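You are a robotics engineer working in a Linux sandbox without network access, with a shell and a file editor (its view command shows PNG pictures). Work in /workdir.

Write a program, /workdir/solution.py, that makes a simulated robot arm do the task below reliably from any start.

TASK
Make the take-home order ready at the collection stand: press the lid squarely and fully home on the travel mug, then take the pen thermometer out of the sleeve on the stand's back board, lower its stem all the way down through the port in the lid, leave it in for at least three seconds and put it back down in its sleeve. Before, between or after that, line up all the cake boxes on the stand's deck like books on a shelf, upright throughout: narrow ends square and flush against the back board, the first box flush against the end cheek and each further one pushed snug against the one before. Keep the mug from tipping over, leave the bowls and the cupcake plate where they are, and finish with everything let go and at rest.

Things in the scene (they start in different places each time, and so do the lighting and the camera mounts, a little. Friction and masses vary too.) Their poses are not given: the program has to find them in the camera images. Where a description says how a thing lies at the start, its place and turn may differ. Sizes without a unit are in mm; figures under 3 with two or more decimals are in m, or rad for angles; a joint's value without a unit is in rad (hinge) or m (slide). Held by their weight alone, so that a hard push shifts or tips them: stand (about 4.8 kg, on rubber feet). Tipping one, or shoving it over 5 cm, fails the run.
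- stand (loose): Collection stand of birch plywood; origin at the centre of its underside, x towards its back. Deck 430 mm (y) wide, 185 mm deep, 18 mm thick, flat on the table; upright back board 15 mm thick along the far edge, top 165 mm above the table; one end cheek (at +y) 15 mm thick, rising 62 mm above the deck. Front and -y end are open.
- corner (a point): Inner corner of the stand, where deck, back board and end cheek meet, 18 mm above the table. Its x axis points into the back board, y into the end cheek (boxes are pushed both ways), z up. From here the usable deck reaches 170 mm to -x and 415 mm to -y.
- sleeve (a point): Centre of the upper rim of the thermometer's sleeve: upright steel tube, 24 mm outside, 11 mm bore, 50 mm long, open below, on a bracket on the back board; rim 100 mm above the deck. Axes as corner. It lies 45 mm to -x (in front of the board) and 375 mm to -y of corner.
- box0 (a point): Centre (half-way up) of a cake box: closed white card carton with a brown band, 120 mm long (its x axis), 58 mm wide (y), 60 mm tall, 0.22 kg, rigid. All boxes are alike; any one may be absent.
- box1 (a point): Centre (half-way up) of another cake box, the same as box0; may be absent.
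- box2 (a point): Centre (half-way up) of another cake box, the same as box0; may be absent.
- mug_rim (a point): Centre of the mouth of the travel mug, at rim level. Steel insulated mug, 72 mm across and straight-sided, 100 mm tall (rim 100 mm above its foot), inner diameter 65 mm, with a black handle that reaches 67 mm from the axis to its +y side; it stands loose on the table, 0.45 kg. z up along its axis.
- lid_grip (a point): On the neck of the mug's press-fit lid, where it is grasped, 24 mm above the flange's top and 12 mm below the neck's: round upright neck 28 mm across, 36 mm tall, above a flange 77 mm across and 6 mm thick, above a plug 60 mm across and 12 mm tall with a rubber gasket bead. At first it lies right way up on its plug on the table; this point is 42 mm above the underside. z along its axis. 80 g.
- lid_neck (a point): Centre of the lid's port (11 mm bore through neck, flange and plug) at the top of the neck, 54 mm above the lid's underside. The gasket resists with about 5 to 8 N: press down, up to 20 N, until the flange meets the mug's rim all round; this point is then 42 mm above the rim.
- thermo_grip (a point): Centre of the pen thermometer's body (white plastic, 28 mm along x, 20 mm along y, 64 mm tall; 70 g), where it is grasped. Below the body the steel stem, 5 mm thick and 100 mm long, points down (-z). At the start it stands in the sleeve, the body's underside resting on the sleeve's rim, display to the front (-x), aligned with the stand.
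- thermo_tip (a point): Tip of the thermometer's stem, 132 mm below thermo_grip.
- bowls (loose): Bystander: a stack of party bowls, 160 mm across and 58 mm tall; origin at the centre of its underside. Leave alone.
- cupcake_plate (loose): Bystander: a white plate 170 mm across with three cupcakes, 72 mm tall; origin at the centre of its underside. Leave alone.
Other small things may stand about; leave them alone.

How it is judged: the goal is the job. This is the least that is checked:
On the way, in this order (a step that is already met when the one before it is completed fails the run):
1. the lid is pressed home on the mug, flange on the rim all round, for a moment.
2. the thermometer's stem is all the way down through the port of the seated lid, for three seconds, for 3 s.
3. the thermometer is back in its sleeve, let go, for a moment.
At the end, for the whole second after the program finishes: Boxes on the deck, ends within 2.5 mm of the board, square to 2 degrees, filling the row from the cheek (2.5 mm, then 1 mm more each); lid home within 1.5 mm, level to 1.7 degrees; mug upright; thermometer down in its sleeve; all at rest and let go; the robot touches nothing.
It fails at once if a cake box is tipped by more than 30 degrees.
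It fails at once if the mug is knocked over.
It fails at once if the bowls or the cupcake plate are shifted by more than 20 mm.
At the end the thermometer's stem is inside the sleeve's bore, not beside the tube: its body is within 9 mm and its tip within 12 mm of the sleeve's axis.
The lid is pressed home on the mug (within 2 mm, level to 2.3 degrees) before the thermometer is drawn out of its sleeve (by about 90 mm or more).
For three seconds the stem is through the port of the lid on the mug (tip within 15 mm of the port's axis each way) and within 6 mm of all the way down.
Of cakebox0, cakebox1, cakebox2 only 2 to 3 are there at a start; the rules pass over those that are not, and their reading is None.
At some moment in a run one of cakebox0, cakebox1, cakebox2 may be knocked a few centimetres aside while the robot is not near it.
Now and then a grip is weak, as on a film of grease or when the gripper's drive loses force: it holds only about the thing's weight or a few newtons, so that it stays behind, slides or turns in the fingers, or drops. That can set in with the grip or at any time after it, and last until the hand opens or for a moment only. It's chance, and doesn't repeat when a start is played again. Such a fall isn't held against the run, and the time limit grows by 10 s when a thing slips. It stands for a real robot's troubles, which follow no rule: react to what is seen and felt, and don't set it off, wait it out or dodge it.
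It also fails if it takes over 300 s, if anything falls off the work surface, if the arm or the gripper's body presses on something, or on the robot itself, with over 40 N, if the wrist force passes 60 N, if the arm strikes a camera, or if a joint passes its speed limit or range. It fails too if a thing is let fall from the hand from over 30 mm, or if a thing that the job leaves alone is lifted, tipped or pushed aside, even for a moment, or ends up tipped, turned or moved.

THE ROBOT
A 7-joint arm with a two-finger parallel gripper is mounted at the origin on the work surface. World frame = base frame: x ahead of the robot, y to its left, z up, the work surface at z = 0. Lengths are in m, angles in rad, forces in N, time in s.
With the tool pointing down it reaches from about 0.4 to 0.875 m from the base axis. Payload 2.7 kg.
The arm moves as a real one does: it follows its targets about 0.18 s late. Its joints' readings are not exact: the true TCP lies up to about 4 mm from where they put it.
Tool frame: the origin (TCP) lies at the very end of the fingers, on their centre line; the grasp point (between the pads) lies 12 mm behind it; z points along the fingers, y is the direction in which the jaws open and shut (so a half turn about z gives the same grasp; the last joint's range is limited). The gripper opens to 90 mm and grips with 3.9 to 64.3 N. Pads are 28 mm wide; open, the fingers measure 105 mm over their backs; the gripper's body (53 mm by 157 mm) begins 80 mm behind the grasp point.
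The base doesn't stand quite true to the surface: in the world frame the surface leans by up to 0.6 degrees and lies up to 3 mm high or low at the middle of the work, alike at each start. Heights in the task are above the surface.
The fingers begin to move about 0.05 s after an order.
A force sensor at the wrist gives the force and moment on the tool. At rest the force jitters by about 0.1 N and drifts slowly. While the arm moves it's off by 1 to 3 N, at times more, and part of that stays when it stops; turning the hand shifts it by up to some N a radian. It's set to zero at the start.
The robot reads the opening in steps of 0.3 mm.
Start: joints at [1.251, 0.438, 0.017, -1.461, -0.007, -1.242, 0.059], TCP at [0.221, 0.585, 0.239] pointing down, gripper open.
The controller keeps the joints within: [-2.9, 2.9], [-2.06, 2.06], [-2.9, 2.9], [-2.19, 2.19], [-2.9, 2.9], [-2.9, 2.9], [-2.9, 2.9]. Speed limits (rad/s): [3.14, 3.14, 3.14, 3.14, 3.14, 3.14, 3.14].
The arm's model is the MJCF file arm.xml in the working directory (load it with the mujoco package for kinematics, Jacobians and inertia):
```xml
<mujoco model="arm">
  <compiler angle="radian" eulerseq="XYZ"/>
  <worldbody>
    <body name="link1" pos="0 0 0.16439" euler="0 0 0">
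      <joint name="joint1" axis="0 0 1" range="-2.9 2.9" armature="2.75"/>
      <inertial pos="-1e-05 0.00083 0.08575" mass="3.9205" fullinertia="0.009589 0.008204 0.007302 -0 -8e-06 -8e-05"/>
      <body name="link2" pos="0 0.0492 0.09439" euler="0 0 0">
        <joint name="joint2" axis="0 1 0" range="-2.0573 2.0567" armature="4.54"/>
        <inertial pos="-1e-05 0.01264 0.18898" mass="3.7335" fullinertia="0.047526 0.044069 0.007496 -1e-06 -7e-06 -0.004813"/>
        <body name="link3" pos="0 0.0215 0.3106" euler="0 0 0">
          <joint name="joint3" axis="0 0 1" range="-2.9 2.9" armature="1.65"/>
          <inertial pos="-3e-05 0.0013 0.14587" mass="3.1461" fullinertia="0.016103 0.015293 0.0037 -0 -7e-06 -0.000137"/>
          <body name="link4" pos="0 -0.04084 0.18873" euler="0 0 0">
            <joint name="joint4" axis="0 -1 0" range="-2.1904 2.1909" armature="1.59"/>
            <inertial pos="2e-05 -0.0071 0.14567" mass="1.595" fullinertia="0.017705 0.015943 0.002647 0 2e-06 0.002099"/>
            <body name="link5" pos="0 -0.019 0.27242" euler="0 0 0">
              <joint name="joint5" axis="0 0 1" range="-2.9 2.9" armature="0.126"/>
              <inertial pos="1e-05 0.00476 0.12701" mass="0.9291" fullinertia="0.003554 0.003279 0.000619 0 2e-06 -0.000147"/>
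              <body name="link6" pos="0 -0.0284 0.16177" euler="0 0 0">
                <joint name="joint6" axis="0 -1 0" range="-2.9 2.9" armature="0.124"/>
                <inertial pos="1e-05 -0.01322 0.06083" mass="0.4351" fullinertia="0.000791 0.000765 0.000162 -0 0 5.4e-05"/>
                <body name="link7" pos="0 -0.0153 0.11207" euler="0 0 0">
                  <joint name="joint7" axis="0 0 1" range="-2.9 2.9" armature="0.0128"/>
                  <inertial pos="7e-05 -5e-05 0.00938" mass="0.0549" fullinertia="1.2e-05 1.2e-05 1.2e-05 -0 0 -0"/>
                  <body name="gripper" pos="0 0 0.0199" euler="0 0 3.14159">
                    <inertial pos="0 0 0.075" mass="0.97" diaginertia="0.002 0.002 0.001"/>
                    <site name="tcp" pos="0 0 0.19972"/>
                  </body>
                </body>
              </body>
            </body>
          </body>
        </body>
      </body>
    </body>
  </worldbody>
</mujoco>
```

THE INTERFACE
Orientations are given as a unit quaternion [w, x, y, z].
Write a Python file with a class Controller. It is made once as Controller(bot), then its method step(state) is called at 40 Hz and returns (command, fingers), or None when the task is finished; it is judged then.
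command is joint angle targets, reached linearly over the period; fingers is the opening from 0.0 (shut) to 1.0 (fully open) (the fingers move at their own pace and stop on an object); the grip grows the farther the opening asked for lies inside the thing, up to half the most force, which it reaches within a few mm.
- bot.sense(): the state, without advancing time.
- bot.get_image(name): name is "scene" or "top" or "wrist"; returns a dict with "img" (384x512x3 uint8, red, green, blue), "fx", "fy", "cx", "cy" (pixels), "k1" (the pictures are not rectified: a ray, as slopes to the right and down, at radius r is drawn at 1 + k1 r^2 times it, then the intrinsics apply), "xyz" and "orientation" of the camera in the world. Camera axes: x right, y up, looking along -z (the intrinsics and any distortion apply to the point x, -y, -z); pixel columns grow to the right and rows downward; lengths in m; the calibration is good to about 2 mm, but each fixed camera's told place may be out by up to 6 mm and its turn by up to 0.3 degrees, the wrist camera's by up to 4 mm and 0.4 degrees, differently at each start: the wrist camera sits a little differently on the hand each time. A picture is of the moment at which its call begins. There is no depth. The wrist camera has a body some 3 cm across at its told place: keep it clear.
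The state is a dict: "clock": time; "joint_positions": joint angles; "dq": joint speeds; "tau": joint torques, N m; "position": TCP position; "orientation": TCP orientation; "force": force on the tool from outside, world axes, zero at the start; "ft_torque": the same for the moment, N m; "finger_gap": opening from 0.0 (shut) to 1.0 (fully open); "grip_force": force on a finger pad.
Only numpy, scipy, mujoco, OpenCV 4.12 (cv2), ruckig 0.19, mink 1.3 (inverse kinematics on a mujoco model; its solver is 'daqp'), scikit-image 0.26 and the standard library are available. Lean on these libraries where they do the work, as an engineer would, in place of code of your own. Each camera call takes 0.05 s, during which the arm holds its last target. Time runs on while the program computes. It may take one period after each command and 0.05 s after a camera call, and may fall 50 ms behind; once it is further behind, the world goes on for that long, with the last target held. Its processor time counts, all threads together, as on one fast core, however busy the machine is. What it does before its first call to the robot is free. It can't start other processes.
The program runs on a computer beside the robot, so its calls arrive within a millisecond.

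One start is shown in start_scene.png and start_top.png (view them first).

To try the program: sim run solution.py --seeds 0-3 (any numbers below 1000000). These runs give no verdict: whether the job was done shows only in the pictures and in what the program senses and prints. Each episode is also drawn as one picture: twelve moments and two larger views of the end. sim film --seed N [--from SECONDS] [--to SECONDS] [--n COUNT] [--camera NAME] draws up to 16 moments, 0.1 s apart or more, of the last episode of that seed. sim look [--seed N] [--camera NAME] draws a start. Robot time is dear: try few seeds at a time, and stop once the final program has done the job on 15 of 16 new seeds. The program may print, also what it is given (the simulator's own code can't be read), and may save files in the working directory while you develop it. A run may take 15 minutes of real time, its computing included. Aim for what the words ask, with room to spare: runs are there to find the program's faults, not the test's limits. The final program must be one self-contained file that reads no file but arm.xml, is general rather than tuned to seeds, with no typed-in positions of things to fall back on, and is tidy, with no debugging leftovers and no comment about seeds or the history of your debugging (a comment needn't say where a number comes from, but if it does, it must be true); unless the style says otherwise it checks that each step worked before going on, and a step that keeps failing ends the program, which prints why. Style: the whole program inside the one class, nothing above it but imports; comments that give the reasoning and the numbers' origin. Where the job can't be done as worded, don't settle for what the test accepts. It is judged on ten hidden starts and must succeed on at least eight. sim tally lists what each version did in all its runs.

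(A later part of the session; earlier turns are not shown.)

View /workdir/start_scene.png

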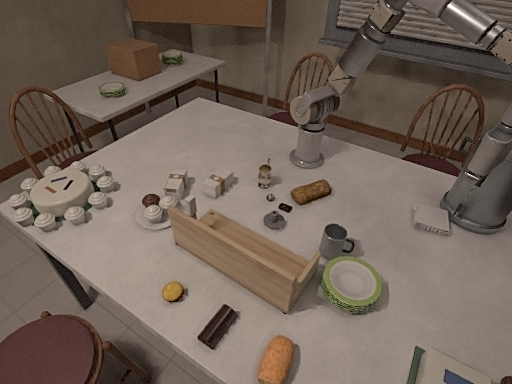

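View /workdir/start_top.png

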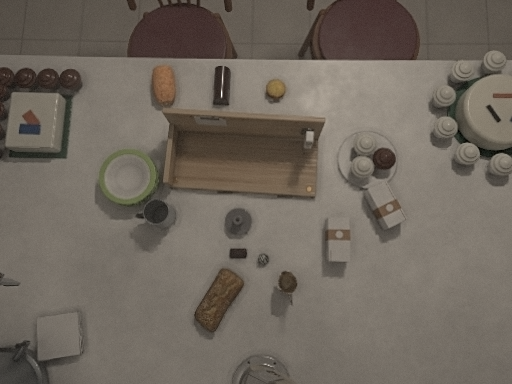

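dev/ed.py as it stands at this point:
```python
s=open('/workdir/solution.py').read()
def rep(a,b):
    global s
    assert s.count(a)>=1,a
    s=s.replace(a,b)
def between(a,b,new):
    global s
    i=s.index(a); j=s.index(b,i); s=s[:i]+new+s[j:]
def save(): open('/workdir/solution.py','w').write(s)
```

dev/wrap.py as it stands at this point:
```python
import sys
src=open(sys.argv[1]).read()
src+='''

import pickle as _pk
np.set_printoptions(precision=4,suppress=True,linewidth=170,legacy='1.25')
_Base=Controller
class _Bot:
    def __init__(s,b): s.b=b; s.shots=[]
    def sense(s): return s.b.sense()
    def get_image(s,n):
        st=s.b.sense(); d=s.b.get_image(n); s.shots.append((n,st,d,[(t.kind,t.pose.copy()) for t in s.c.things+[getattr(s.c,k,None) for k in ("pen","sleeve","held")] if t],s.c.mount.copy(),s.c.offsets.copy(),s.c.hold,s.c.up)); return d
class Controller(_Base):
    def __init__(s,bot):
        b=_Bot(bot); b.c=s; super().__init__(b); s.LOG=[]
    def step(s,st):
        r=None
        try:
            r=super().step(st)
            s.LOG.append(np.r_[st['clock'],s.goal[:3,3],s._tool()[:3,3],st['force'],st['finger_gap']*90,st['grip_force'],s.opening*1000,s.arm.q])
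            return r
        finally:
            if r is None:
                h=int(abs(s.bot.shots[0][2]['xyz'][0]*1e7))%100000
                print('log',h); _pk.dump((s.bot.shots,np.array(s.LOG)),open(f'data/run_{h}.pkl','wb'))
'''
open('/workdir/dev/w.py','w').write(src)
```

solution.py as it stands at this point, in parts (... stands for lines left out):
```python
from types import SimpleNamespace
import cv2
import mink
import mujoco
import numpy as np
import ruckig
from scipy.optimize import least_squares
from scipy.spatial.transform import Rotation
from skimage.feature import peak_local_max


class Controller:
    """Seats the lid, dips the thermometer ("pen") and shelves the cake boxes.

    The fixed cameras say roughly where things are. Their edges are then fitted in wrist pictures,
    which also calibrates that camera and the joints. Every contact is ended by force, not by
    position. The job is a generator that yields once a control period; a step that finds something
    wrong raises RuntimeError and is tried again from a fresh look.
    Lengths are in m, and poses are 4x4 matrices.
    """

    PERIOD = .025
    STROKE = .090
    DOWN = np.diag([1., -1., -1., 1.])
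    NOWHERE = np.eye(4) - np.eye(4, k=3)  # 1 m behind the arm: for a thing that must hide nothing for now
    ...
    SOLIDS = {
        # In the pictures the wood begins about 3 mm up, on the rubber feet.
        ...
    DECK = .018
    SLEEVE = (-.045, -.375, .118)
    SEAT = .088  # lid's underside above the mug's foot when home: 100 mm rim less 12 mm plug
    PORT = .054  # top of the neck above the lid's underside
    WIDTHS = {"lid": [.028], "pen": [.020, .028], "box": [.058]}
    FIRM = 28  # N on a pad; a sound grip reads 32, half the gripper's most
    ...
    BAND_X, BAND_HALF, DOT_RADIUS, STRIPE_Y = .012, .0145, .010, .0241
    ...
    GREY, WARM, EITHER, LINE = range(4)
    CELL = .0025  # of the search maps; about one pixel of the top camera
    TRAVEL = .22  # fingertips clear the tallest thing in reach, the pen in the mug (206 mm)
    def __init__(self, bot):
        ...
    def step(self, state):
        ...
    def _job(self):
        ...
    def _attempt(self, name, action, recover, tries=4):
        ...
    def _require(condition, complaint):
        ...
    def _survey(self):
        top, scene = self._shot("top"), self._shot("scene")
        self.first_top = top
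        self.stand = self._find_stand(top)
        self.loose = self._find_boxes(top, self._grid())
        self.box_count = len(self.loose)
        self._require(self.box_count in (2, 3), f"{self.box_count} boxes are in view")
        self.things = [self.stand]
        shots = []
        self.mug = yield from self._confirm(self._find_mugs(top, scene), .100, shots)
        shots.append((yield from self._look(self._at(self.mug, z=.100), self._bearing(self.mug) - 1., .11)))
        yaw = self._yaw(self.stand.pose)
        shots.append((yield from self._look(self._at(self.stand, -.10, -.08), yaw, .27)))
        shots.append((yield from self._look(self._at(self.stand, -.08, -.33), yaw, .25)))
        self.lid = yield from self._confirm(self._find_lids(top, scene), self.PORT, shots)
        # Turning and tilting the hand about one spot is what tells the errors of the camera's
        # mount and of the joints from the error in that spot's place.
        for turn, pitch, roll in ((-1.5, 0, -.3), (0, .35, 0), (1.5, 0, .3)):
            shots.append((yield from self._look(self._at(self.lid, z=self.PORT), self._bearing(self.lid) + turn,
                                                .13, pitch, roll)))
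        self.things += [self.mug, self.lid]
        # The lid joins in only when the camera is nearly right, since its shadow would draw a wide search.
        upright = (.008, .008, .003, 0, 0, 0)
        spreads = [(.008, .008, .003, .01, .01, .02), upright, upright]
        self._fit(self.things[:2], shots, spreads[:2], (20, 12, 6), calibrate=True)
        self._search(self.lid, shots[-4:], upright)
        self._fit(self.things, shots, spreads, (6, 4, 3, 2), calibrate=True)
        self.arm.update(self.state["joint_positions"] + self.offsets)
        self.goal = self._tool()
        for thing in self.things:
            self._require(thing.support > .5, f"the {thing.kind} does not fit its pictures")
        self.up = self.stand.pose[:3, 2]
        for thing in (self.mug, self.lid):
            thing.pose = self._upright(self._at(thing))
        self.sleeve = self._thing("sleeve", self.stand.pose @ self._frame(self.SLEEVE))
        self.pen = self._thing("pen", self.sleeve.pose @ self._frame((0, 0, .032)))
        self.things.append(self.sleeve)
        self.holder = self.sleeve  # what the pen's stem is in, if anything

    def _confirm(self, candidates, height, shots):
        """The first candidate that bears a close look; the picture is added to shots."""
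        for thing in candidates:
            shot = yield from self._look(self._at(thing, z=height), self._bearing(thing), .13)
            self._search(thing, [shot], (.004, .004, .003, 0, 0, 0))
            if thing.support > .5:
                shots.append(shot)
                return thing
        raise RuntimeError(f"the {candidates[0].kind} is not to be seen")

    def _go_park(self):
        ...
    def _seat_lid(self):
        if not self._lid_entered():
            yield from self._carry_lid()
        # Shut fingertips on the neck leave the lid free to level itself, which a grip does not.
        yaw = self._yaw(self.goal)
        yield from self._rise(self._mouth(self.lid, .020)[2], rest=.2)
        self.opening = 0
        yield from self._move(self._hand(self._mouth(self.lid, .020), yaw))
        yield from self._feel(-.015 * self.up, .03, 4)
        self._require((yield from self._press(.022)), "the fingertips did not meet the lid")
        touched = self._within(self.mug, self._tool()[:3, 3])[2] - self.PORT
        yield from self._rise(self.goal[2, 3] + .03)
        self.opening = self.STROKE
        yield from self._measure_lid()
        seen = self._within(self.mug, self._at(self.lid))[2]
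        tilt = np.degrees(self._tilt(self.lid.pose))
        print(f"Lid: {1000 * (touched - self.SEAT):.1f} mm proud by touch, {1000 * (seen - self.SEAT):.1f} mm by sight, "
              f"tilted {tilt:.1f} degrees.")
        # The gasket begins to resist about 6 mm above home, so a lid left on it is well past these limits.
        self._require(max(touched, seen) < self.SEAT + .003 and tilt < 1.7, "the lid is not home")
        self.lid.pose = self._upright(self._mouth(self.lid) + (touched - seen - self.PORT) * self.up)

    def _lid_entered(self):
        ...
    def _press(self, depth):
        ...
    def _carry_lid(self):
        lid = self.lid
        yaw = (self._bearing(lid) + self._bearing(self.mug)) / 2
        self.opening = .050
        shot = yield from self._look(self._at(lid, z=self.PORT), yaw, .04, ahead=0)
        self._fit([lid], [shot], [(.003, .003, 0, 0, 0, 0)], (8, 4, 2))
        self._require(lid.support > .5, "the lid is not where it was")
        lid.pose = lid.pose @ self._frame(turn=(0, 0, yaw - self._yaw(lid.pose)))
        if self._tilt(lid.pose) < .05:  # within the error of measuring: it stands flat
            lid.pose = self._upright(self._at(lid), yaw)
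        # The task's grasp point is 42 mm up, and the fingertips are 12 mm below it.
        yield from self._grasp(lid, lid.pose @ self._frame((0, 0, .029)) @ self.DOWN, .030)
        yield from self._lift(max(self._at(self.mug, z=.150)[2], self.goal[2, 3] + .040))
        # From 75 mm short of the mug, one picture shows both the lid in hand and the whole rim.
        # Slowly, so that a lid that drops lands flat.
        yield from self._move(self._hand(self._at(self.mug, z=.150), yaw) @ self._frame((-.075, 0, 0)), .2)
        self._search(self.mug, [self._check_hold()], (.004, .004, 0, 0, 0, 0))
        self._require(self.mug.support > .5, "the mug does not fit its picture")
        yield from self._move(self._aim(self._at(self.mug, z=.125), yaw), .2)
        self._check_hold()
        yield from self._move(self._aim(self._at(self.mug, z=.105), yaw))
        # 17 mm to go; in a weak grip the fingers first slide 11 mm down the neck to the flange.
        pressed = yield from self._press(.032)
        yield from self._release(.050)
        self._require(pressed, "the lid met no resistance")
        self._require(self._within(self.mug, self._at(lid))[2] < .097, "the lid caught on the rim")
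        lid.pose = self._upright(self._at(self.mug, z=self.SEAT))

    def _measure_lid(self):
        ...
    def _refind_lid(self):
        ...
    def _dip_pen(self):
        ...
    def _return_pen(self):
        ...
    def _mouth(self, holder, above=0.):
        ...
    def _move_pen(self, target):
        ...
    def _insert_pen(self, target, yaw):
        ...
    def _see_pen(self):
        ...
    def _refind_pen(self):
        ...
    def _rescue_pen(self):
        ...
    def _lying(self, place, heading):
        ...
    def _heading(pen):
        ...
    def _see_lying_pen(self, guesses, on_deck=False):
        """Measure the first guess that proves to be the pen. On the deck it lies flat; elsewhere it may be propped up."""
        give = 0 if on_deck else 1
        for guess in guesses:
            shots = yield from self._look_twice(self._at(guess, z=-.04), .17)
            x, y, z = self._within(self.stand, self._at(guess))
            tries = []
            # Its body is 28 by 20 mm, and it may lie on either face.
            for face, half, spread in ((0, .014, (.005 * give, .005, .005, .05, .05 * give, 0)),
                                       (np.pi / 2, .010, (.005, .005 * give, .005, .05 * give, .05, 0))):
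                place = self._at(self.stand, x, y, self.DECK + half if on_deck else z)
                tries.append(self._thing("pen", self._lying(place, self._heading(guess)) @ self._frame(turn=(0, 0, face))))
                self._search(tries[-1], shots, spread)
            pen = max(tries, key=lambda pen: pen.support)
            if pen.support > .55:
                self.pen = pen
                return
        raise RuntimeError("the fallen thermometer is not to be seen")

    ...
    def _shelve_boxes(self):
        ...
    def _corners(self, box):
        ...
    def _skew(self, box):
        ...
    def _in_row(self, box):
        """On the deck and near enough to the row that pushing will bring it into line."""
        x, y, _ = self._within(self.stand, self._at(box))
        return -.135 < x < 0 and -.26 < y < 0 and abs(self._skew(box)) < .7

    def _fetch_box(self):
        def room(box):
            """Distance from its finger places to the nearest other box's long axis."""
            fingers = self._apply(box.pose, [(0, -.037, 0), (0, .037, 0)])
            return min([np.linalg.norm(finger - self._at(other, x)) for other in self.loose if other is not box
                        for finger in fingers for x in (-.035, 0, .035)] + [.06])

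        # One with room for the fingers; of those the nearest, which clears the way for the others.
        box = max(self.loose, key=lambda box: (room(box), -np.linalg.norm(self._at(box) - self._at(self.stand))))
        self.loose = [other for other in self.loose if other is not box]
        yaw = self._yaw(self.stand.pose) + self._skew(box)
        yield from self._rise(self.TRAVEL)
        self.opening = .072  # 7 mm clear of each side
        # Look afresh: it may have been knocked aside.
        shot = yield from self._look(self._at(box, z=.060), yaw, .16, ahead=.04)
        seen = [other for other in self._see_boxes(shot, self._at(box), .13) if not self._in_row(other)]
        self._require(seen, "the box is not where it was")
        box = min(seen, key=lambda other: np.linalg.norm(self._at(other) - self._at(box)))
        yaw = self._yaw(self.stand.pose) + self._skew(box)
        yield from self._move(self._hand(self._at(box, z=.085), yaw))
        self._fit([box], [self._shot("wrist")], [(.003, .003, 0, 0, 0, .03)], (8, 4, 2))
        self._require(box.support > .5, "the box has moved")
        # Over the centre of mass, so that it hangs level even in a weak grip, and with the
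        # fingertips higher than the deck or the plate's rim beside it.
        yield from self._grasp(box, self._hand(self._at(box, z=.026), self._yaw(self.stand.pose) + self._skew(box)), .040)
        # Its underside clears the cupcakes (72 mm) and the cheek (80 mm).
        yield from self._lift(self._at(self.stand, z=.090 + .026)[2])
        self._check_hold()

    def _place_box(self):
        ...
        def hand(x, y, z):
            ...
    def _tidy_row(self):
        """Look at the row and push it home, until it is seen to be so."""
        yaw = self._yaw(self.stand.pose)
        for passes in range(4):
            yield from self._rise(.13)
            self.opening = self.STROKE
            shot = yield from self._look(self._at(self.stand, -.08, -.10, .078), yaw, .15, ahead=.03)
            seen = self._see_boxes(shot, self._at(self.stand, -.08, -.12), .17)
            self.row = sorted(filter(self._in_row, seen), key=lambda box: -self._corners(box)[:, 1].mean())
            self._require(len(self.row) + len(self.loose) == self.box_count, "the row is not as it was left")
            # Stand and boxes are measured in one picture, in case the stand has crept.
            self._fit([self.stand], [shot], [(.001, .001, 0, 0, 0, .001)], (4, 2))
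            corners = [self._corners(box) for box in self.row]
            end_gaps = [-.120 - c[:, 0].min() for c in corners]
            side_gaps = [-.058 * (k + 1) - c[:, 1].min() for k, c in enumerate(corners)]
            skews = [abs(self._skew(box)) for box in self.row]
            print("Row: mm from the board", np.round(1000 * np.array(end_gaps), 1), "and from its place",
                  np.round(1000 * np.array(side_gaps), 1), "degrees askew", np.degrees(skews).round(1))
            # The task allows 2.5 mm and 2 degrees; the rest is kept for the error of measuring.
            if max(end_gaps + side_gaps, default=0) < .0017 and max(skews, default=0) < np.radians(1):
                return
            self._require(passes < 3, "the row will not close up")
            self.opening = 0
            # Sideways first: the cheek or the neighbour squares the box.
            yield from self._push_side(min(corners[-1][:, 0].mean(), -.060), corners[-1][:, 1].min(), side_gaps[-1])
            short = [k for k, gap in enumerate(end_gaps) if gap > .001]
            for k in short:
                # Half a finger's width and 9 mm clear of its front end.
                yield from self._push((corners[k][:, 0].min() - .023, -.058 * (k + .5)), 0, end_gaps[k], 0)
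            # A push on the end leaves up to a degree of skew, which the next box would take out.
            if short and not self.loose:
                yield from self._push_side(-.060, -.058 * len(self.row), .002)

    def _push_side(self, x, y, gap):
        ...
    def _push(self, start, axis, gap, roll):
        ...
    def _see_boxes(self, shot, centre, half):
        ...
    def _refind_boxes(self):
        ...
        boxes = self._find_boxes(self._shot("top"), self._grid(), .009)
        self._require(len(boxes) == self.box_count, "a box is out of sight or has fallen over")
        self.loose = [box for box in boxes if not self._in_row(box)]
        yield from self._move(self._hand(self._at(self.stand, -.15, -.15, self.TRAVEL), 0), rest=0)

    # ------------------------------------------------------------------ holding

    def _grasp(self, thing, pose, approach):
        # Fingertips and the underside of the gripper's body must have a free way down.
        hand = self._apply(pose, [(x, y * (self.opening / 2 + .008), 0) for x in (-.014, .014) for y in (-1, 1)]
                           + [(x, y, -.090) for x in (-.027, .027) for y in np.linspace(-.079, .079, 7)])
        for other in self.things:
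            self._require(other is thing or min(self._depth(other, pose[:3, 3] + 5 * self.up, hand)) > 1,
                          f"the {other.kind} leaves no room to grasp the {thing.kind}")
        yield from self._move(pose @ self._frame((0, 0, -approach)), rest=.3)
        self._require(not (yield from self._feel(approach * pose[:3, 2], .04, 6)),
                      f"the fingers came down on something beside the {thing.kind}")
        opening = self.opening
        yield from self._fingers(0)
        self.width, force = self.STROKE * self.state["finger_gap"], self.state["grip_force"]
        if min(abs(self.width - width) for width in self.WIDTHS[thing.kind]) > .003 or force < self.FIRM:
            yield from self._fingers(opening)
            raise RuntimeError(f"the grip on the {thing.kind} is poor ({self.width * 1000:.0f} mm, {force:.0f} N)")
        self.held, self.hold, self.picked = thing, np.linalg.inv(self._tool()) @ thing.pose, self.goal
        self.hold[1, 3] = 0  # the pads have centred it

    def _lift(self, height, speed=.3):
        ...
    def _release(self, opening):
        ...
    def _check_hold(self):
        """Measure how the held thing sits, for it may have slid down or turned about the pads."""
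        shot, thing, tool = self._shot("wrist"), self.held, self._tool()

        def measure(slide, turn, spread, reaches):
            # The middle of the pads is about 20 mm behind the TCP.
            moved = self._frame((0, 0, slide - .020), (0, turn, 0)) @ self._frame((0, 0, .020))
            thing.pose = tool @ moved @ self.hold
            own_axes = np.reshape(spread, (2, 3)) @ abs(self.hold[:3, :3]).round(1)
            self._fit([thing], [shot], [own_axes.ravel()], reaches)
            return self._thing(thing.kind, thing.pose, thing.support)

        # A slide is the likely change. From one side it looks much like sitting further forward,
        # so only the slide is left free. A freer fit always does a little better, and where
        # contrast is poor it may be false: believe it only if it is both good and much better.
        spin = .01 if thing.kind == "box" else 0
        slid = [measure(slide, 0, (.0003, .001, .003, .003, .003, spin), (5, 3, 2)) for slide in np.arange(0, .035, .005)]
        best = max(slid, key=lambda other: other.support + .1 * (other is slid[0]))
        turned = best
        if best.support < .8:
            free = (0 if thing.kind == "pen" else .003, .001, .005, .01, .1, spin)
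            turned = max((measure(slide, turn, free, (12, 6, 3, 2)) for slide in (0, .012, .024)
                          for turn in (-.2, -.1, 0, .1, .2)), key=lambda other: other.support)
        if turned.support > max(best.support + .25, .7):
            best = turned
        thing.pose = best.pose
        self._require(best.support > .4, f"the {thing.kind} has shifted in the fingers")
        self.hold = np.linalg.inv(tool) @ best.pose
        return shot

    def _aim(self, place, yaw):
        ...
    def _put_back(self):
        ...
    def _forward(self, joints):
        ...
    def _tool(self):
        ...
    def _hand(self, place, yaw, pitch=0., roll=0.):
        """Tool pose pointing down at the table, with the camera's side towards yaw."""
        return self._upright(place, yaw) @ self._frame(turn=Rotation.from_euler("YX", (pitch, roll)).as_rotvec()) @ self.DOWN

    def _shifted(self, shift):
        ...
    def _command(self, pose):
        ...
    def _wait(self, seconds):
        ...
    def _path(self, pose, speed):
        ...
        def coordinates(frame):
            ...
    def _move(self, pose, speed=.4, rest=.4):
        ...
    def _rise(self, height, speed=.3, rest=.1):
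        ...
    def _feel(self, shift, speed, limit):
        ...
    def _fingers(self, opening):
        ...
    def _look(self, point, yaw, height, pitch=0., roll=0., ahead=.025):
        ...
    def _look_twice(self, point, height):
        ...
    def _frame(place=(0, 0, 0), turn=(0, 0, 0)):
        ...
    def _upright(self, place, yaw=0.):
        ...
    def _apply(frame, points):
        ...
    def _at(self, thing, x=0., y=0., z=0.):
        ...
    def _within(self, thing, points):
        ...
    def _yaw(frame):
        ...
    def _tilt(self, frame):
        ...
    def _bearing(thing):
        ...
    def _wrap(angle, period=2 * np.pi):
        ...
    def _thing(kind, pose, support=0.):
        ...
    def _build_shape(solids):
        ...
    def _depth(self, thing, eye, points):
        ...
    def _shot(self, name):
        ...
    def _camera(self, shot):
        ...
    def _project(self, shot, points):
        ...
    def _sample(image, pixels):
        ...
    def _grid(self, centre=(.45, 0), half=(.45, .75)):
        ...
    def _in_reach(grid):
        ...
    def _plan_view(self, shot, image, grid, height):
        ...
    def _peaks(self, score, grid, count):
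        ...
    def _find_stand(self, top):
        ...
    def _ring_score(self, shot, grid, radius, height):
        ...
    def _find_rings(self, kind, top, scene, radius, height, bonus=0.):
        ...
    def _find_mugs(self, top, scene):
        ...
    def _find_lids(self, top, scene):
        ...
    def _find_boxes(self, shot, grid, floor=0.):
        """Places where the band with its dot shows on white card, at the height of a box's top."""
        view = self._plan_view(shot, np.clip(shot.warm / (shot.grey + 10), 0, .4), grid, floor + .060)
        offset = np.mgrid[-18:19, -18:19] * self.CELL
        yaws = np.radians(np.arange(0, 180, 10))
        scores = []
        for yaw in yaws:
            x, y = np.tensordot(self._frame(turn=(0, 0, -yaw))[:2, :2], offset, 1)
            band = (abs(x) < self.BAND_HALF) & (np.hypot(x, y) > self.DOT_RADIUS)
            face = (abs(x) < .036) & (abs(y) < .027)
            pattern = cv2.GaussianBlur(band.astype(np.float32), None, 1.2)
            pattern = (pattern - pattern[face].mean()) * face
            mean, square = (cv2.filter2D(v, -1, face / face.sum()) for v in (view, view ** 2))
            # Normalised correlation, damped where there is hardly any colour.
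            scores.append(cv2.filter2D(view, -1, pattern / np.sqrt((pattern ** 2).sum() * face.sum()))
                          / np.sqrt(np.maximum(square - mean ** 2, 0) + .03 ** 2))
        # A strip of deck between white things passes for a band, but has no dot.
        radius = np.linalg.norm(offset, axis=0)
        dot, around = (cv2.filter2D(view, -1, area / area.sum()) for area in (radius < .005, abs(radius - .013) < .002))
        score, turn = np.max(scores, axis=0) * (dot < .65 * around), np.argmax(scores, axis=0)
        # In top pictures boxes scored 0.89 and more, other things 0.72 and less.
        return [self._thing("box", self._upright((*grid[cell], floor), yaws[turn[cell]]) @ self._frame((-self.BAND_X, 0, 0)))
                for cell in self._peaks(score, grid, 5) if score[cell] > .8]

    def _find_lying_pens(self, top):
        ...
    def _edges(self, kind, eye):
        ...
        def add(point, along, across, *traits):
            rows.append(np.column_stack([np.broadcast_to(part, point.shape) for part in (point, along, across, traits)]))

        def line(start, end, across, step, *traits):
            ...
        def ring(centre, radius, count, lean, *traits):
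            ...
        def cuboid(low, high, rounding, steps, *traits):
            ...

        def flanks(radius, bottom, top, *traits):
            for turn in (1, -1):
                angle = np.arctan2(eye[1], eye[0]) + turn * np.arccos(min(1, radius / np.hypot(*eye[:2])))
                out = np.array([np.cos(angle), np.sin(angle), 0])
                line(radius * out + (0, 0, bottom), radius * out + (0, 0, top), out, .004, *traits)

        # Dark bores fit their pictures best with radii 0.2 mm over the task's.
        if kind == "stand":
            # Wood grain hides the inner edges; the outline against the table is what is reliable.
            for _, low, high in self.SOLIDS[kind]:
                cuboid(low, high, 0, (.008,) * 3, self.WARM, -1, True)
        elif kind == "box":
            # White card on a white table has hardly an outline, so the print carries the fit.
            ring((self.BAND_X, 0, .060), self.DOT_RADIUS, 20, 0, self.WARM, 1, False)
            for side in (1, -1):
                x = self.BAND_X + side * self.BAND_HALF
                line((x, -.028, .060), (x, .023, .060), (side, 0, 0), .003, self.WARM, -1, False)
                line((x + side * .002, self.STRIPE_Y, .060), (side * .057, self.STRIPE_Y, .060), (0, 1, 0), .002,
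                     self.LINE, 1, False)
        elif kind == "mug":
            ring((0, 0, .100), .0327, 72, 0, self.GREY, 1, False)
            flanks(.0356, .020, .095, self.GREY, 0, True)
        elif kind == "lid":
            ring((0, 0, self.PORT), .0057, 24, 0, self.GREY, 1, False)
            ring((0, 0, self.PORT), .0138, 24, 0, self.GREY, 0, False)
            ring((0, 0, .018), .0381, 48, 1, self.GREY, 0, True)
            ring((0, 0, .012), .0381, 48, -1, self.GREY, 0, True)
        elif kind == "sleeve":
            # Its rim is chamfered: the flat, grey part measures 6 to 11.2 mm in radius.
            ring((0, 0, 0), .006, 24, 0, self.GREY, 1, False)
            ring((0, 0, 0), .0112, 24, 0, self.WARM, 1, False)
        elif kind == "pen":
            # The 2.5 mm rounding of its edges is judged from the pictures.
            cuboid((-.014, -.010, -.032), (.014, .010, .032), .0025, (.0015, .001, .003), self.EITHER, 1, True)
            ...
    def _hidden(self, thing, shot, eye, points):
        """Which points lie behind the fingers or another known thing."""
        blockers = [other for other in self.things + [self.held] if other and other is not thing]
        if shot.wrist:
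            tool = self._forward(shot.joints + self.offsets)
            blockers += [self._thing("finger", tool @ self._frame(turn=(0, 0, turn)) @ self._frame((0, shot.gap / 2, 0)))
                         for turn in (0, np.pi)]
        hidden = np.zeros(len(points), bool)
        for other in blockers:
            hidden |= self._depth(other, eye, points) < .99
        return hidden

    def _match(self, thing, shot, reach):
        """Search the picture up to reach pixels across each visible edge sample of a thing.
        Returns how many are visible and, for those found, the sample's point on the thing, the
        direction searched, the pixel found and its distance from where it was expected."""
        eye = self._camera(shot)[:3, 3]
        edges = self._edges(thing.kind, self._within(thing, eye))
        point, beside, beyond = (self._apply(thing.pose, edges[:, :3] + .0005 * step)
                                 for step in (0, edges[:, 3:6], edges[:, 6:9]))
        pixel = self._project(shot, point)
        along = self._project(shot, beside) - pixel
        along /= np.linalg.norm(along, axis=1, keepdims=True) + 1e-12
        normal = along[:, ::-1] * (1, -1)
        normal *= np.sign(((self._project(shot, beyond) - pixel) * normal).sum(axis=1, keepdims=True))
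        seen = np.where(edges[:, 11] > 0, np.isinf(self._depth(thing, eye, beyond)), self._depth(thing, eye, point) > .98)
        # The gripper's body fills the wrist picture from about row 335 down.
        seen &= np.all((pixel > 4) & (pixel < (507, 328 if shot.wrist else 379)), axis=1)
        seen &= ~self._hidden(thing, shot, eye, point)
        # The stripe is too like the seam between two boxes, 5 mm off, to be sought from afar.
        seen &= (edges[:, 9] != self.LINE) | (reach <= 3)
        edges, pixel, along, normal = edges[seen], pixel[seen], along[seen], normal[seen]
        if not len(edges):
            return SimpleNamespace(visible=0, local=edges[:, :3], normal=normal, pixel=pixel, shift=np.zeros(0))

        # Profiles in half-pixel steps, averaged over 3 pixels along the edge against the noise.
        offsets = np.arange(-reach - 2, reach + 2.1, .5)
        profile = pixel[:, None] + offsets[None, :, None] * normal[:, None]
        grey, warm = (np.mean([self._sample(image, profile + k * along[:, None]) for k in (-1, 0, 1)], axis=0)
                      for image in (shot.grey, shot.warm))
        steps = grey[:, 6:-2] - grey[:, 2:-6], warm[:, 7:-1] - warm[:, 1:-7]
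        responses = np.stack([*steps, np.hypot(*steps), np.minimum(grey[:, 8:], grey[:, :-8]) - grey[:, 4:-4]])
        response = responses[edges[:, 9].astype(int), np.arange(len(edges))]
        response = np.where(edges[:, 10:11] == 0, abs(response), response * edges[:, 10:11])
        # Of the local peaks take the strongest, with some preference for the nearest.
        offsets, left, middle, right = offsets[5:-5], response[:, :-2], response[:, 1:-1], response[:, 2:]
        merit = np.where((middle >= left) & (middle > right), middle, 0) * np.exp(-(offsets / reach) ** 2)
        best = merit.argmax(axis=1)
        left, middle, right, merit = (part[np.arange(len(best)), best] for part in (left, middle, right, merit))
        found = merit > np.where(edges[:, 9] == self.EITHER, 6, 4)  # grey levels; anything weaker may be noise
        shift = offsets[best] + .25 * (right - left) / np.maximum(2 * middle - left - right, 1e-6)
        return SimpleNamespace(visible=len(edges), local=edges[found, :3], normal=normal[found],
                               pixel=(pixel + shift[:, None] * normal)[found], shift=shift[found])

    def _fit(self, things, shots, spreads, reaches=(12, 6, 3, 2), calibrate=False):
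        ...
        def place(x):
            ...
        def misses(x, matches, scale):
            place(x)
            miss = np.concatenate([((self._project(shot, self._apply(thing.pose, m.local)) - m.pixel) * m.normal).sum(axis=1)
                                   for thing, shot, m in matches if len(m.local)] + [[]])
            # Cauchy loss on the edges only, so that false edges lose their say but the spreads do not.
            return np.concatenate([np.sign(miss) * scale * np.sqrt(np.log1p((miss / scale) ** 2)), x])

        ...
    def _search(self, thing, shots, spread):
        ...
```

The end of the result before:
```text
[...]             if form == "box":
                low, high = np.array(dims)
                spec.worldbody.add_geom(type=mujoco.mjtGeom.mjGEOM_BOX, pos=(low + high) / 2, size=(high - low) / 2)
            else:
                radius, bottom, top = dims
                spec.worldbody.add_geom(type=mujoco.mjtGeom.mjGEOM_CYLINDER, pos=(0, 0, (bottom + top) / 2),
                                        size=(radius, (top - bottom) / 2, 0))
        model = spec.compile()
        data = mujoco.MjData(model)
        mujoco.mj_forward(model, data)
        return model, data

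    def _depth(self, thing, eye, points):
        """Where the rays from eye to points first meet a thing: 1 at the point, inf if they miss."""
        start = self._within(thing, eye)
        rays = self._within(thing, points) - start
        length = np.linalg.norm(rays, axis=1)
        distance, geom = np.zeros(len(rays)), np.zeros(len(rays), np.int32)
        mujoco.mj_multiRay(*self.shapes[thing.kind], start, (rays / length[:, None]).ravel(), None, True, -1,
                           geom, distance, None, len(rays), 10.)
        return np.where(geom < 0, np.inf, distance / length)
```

```bash
cd /workdir/dev; python - <<'E'
from ed import *
rep('''        x, y, _ = self._within(self.stand, self._at(box))
        return -.135 < x < 0 and -.26 < y < 0 and abs(self._skew(box)) < .7''','''        x, y, _ = self._within(self.stand, self._at(box))
        # Pushing from further out than 235 mm would bring the gripper's body too near the pen.
        return -.135 < x < 0 and y < 0 and self._corners(box)[:, 1].min() > -.235 and abs(self._skew(box)) < .7''')
between("        # Over the centre of mass","        # Its underside clears",'''        # With the fingertips higher than the deck or the plate's rim beside it, and if there is
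        # room over the centre of mass, so that it hangs level even in a weak grip.
        grips = [self._hand(self._at(box, x, 0, .026), yaw + self._wrap(self._yaw(box.pose) - yaw, np.pi))
                 for x in (0, .018, -.018, .036, -.036)]
        grip = next((grip for grip in grips if self._has_room(box, grip, seen)), grips[0])
        yield from self._grasp(box, grip, .040)
''')
between("    def _grasp","        yield from self._move(pose @ self._frame((0, 0, -approach))",'''    def _has_room(self, thing, pose, neighbours=()):
        """Whether the fingertips and the underside of the gripper's body have a free way down to a grasp."""
        hand = self._apply(pose, [(x, y * (self.opening / 2 + .008), 0) for x in (-.014, .014) for y in (-1, 1)]
                           + [(x, y, -.090) for x in (-.027, .027) for y in np.linspace(-.079, .079, 9)])
        return all(min(self._depth(other, pose[:3, 3] + 5 * self.up, hand)) > 1
                   for other in (*self.things, self.pen, *neighbours) if other is not thing)

    def _grasp(self, thing, pose, approach):
        self._require(self._has_room(thing, pose), f"there is no room to grasp the {thing.kind}")
''')
rep('''        print(f"Lid: {1000 * (touched - self.SEAT):.1f} mm proud by touch, {1000 * (seen - self.SEAT):.1f} mm by sight, "
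              f"tilted {tilt:.1f} degrees.")''','''        print(f"Lid: {1000 * (touched - self.SEAT):.1f} mm proud by touch, "
              f"{1000 * (seen - self.SEAT):.1f} mm by sight, tilted {tilt:.1f} degrees.")''')
rep('''"""Measure the first guess that proves to be the pen. On the deck it lies flat; elsewhere it may be propped up."""
        give = 0 if on_deck else 1''','''"""Measure the first guess that proves to be the pen."""
        give = 0 if on_deck else 1  # on the deck it lies flat; elsewhere it may be propped up''')
rep('''                tries.append(self._thing("pen", self._lying(place, self._heading(guess)) @ self._frame(turn=(0, 0, face))))''','''                pose = self._lying(place, self._heading(guess)) @ self._frame(turn=(0, 0, face))
                tries.append(self._thing("pen", pose))''')
rep('''(5, 3, 2)) for slide in np.arange(0, .035, .005)]''','''(5, 3, 2))
                for slide in np.arange(0, .035, .005)]''')
rep('''        return self._upright(place, yaw) @ self._frame(turn=Rotation.from_euler("YX", (pitch, roll)).as_rotvec()) @ self.DOWN''','''        lean = self._frame(turn=Rotation.from_euler("YX", (pitch, roll)).as_rotvec())
        return self._upright(place, yaw) @ lean @ self.DOWN''')
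rep('''yaws[turn[cell]]) @ self._frame((-self.BAND_X, 0, 0)))''','''yaws[turn[cell]])
                            @ self._frame((-self.BAND_X, 0, 0)))''')
rep('''            rows.append(np.column_stack([np.broadcast_to(part, point.shape) for part in (point, along, across, traits)]))''','''            rows.append(np.hstack([np.broadcast_to(part, point.shape) for part in (point, along, across, traits)]))''')
rep('''            blockers += [self._thing("finger", tool @ self._frame(turn=(0, 0, turn)) @ self._frame((0, shot.gap / 2, 0)))
                         for turn in (0, np.pi)]''','''            blockers += [self._thing("finger", tool @ self._frame((0, side * shot.gap / 2, 0), (0, 0, turn)))
                         for side, turn in ((1, 0), (-1, np.pi))]''')
rep('''np.isinf(self._depth(thing, eye, beyond)), self._depth(thing, eye, point) > .98)''','''np.isinf(self._depth(thing, eye, beyond)),
                        self._depth(thing, eye, point) > .98)''')
rep('''            miss = np.concatenate([((self._project(shot, self._apply(thing.pose, m.local)) - m.pixel) * m.normal).sum(axis=1)
                                   for thing, shot, m in matches if len(m.local)] + [[]])''','''            miss = np.concatenate([[]] + [
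                ((self._project(shot, self._apply(thing.pose, m.local)) - m.pixel) * m.normal).sum(axis=1)
                for thing, shot, m in matches if len(m.local)])''')
rep('''        # Slowly, so that a lid that drops lands flat.''','''        # Slowly, so that a lid that drops is less likely to tumble.''')
rep('''Every contact is ended by force, not by
    position. The job is a generator that yields once a control period; a step that finds something
    wrong raises RuntimeError and is tried again from a fresh look.
''','''Presses and pushes end on force, not on
    position. The job is a generator that yields once a control period; a step that finds something
    wrong raises RuntimeError and is tried again from a fresh look.

''')
rep("        # The task's grasp point is 42 mm up, and the fingertips are 12 mm below it.","        # The task's grasp point is 42 mm up and the fingertips 12 mm below it; this is 1 mm deeper.")
rep('''        # Half a finger's width and 9 mm clear of its front end.''','''        # Half the fingers' 28 mm width and 9 mm more from its front end.''')
rep("        self._require(self.box_count in (2, 3)","        self._require(self.box_count in (2, 3)")
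rep('''        raise RuntimeError(f"the {candidates[0].kind} is not to be seen")''','''        raise RuntimeError(f"the {candidates[0].kind} is not to be seen standing upright")''')
rep("        # Dark bores fit their pictures best with radii 0.2 mm over the task's.","        # The mug's mouth and the port fit their pictures best with radii 0.2 mm over the task's.")
rep("            # Its rim is chamfered: the flat, grey part measures 6 to 11.2 mm in radius.","            # In the pictures the bright, grey part of its rim runs from 6 to 11.2 mm in radius.")
save()
E
cd ..; awk 'length>120{print FNR": "length}' solution.py; python dev/wrap.py solution.py; cat dev/w.py - > dev/w2.py <<'E'

_B2=Controller
class Controller(_B2):
    k=0
    def _seat_lid(s): yield from ()
    _dip_pen=_return_pen=_seat_lid
    def _release(s,o):
        if s.held.kind=='box' and o==.064:
            s.k+=1; d=[(-.035,-.025,.5),(-.02,-.03,-.35),(-.045,-.02,.15),(0,0,0),(0,0,0)][s.k-1]
            yield from s._move(s._shifted((0,0,.003))); yield from s._move(s._shifted((d[0],d[1],0)))
            yield from s._move(s.goal@s._frame(turn=(0,0,d[2]))); yield from s._move(s._shifted((0,0,-.003)))
        yield from super()._release(o)
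E
sim run dev/w2.py --seeds 17
```

```text
seed 17: ran (152.28 s, 3.06 s of it while the program computed)
  peaks (forces smoothed over 0.04 s; joint_speed as a share of its limit): {'wrist_N': 14.37, 'joint_speed': 0.56}
  printed:
    Row: mm from the board [47.1] and from its place [64.8] degrees askew [27.9]
    Row: mm from the board [1.5] and from its place [1.] degrees askew [0.7]
    Row: mm from the board [ 1.4 30.2] and from its place [ 1.  63.9] degrees askew [ 0.7 20.2]
    Row: mm from the board [0.9 1. ] and from its place [-0.4  0. ] degrees askew [0.1 0.2]
    Row: mm from the board [ 0.9  0.9 53.5] and from its place [-0.4  0.  43.6] degrees askew [0.1 0.2 8.6]
    Row: mm from the board [0.9 0.9 1.1] and from its place [-0.6 -0.3 -0. ] degrees askew [0.  0.1 0.1]
    Done.
    log 24230
seed 17 drawn, picture: /workdir/pics/film_75_17.png
1 run
```

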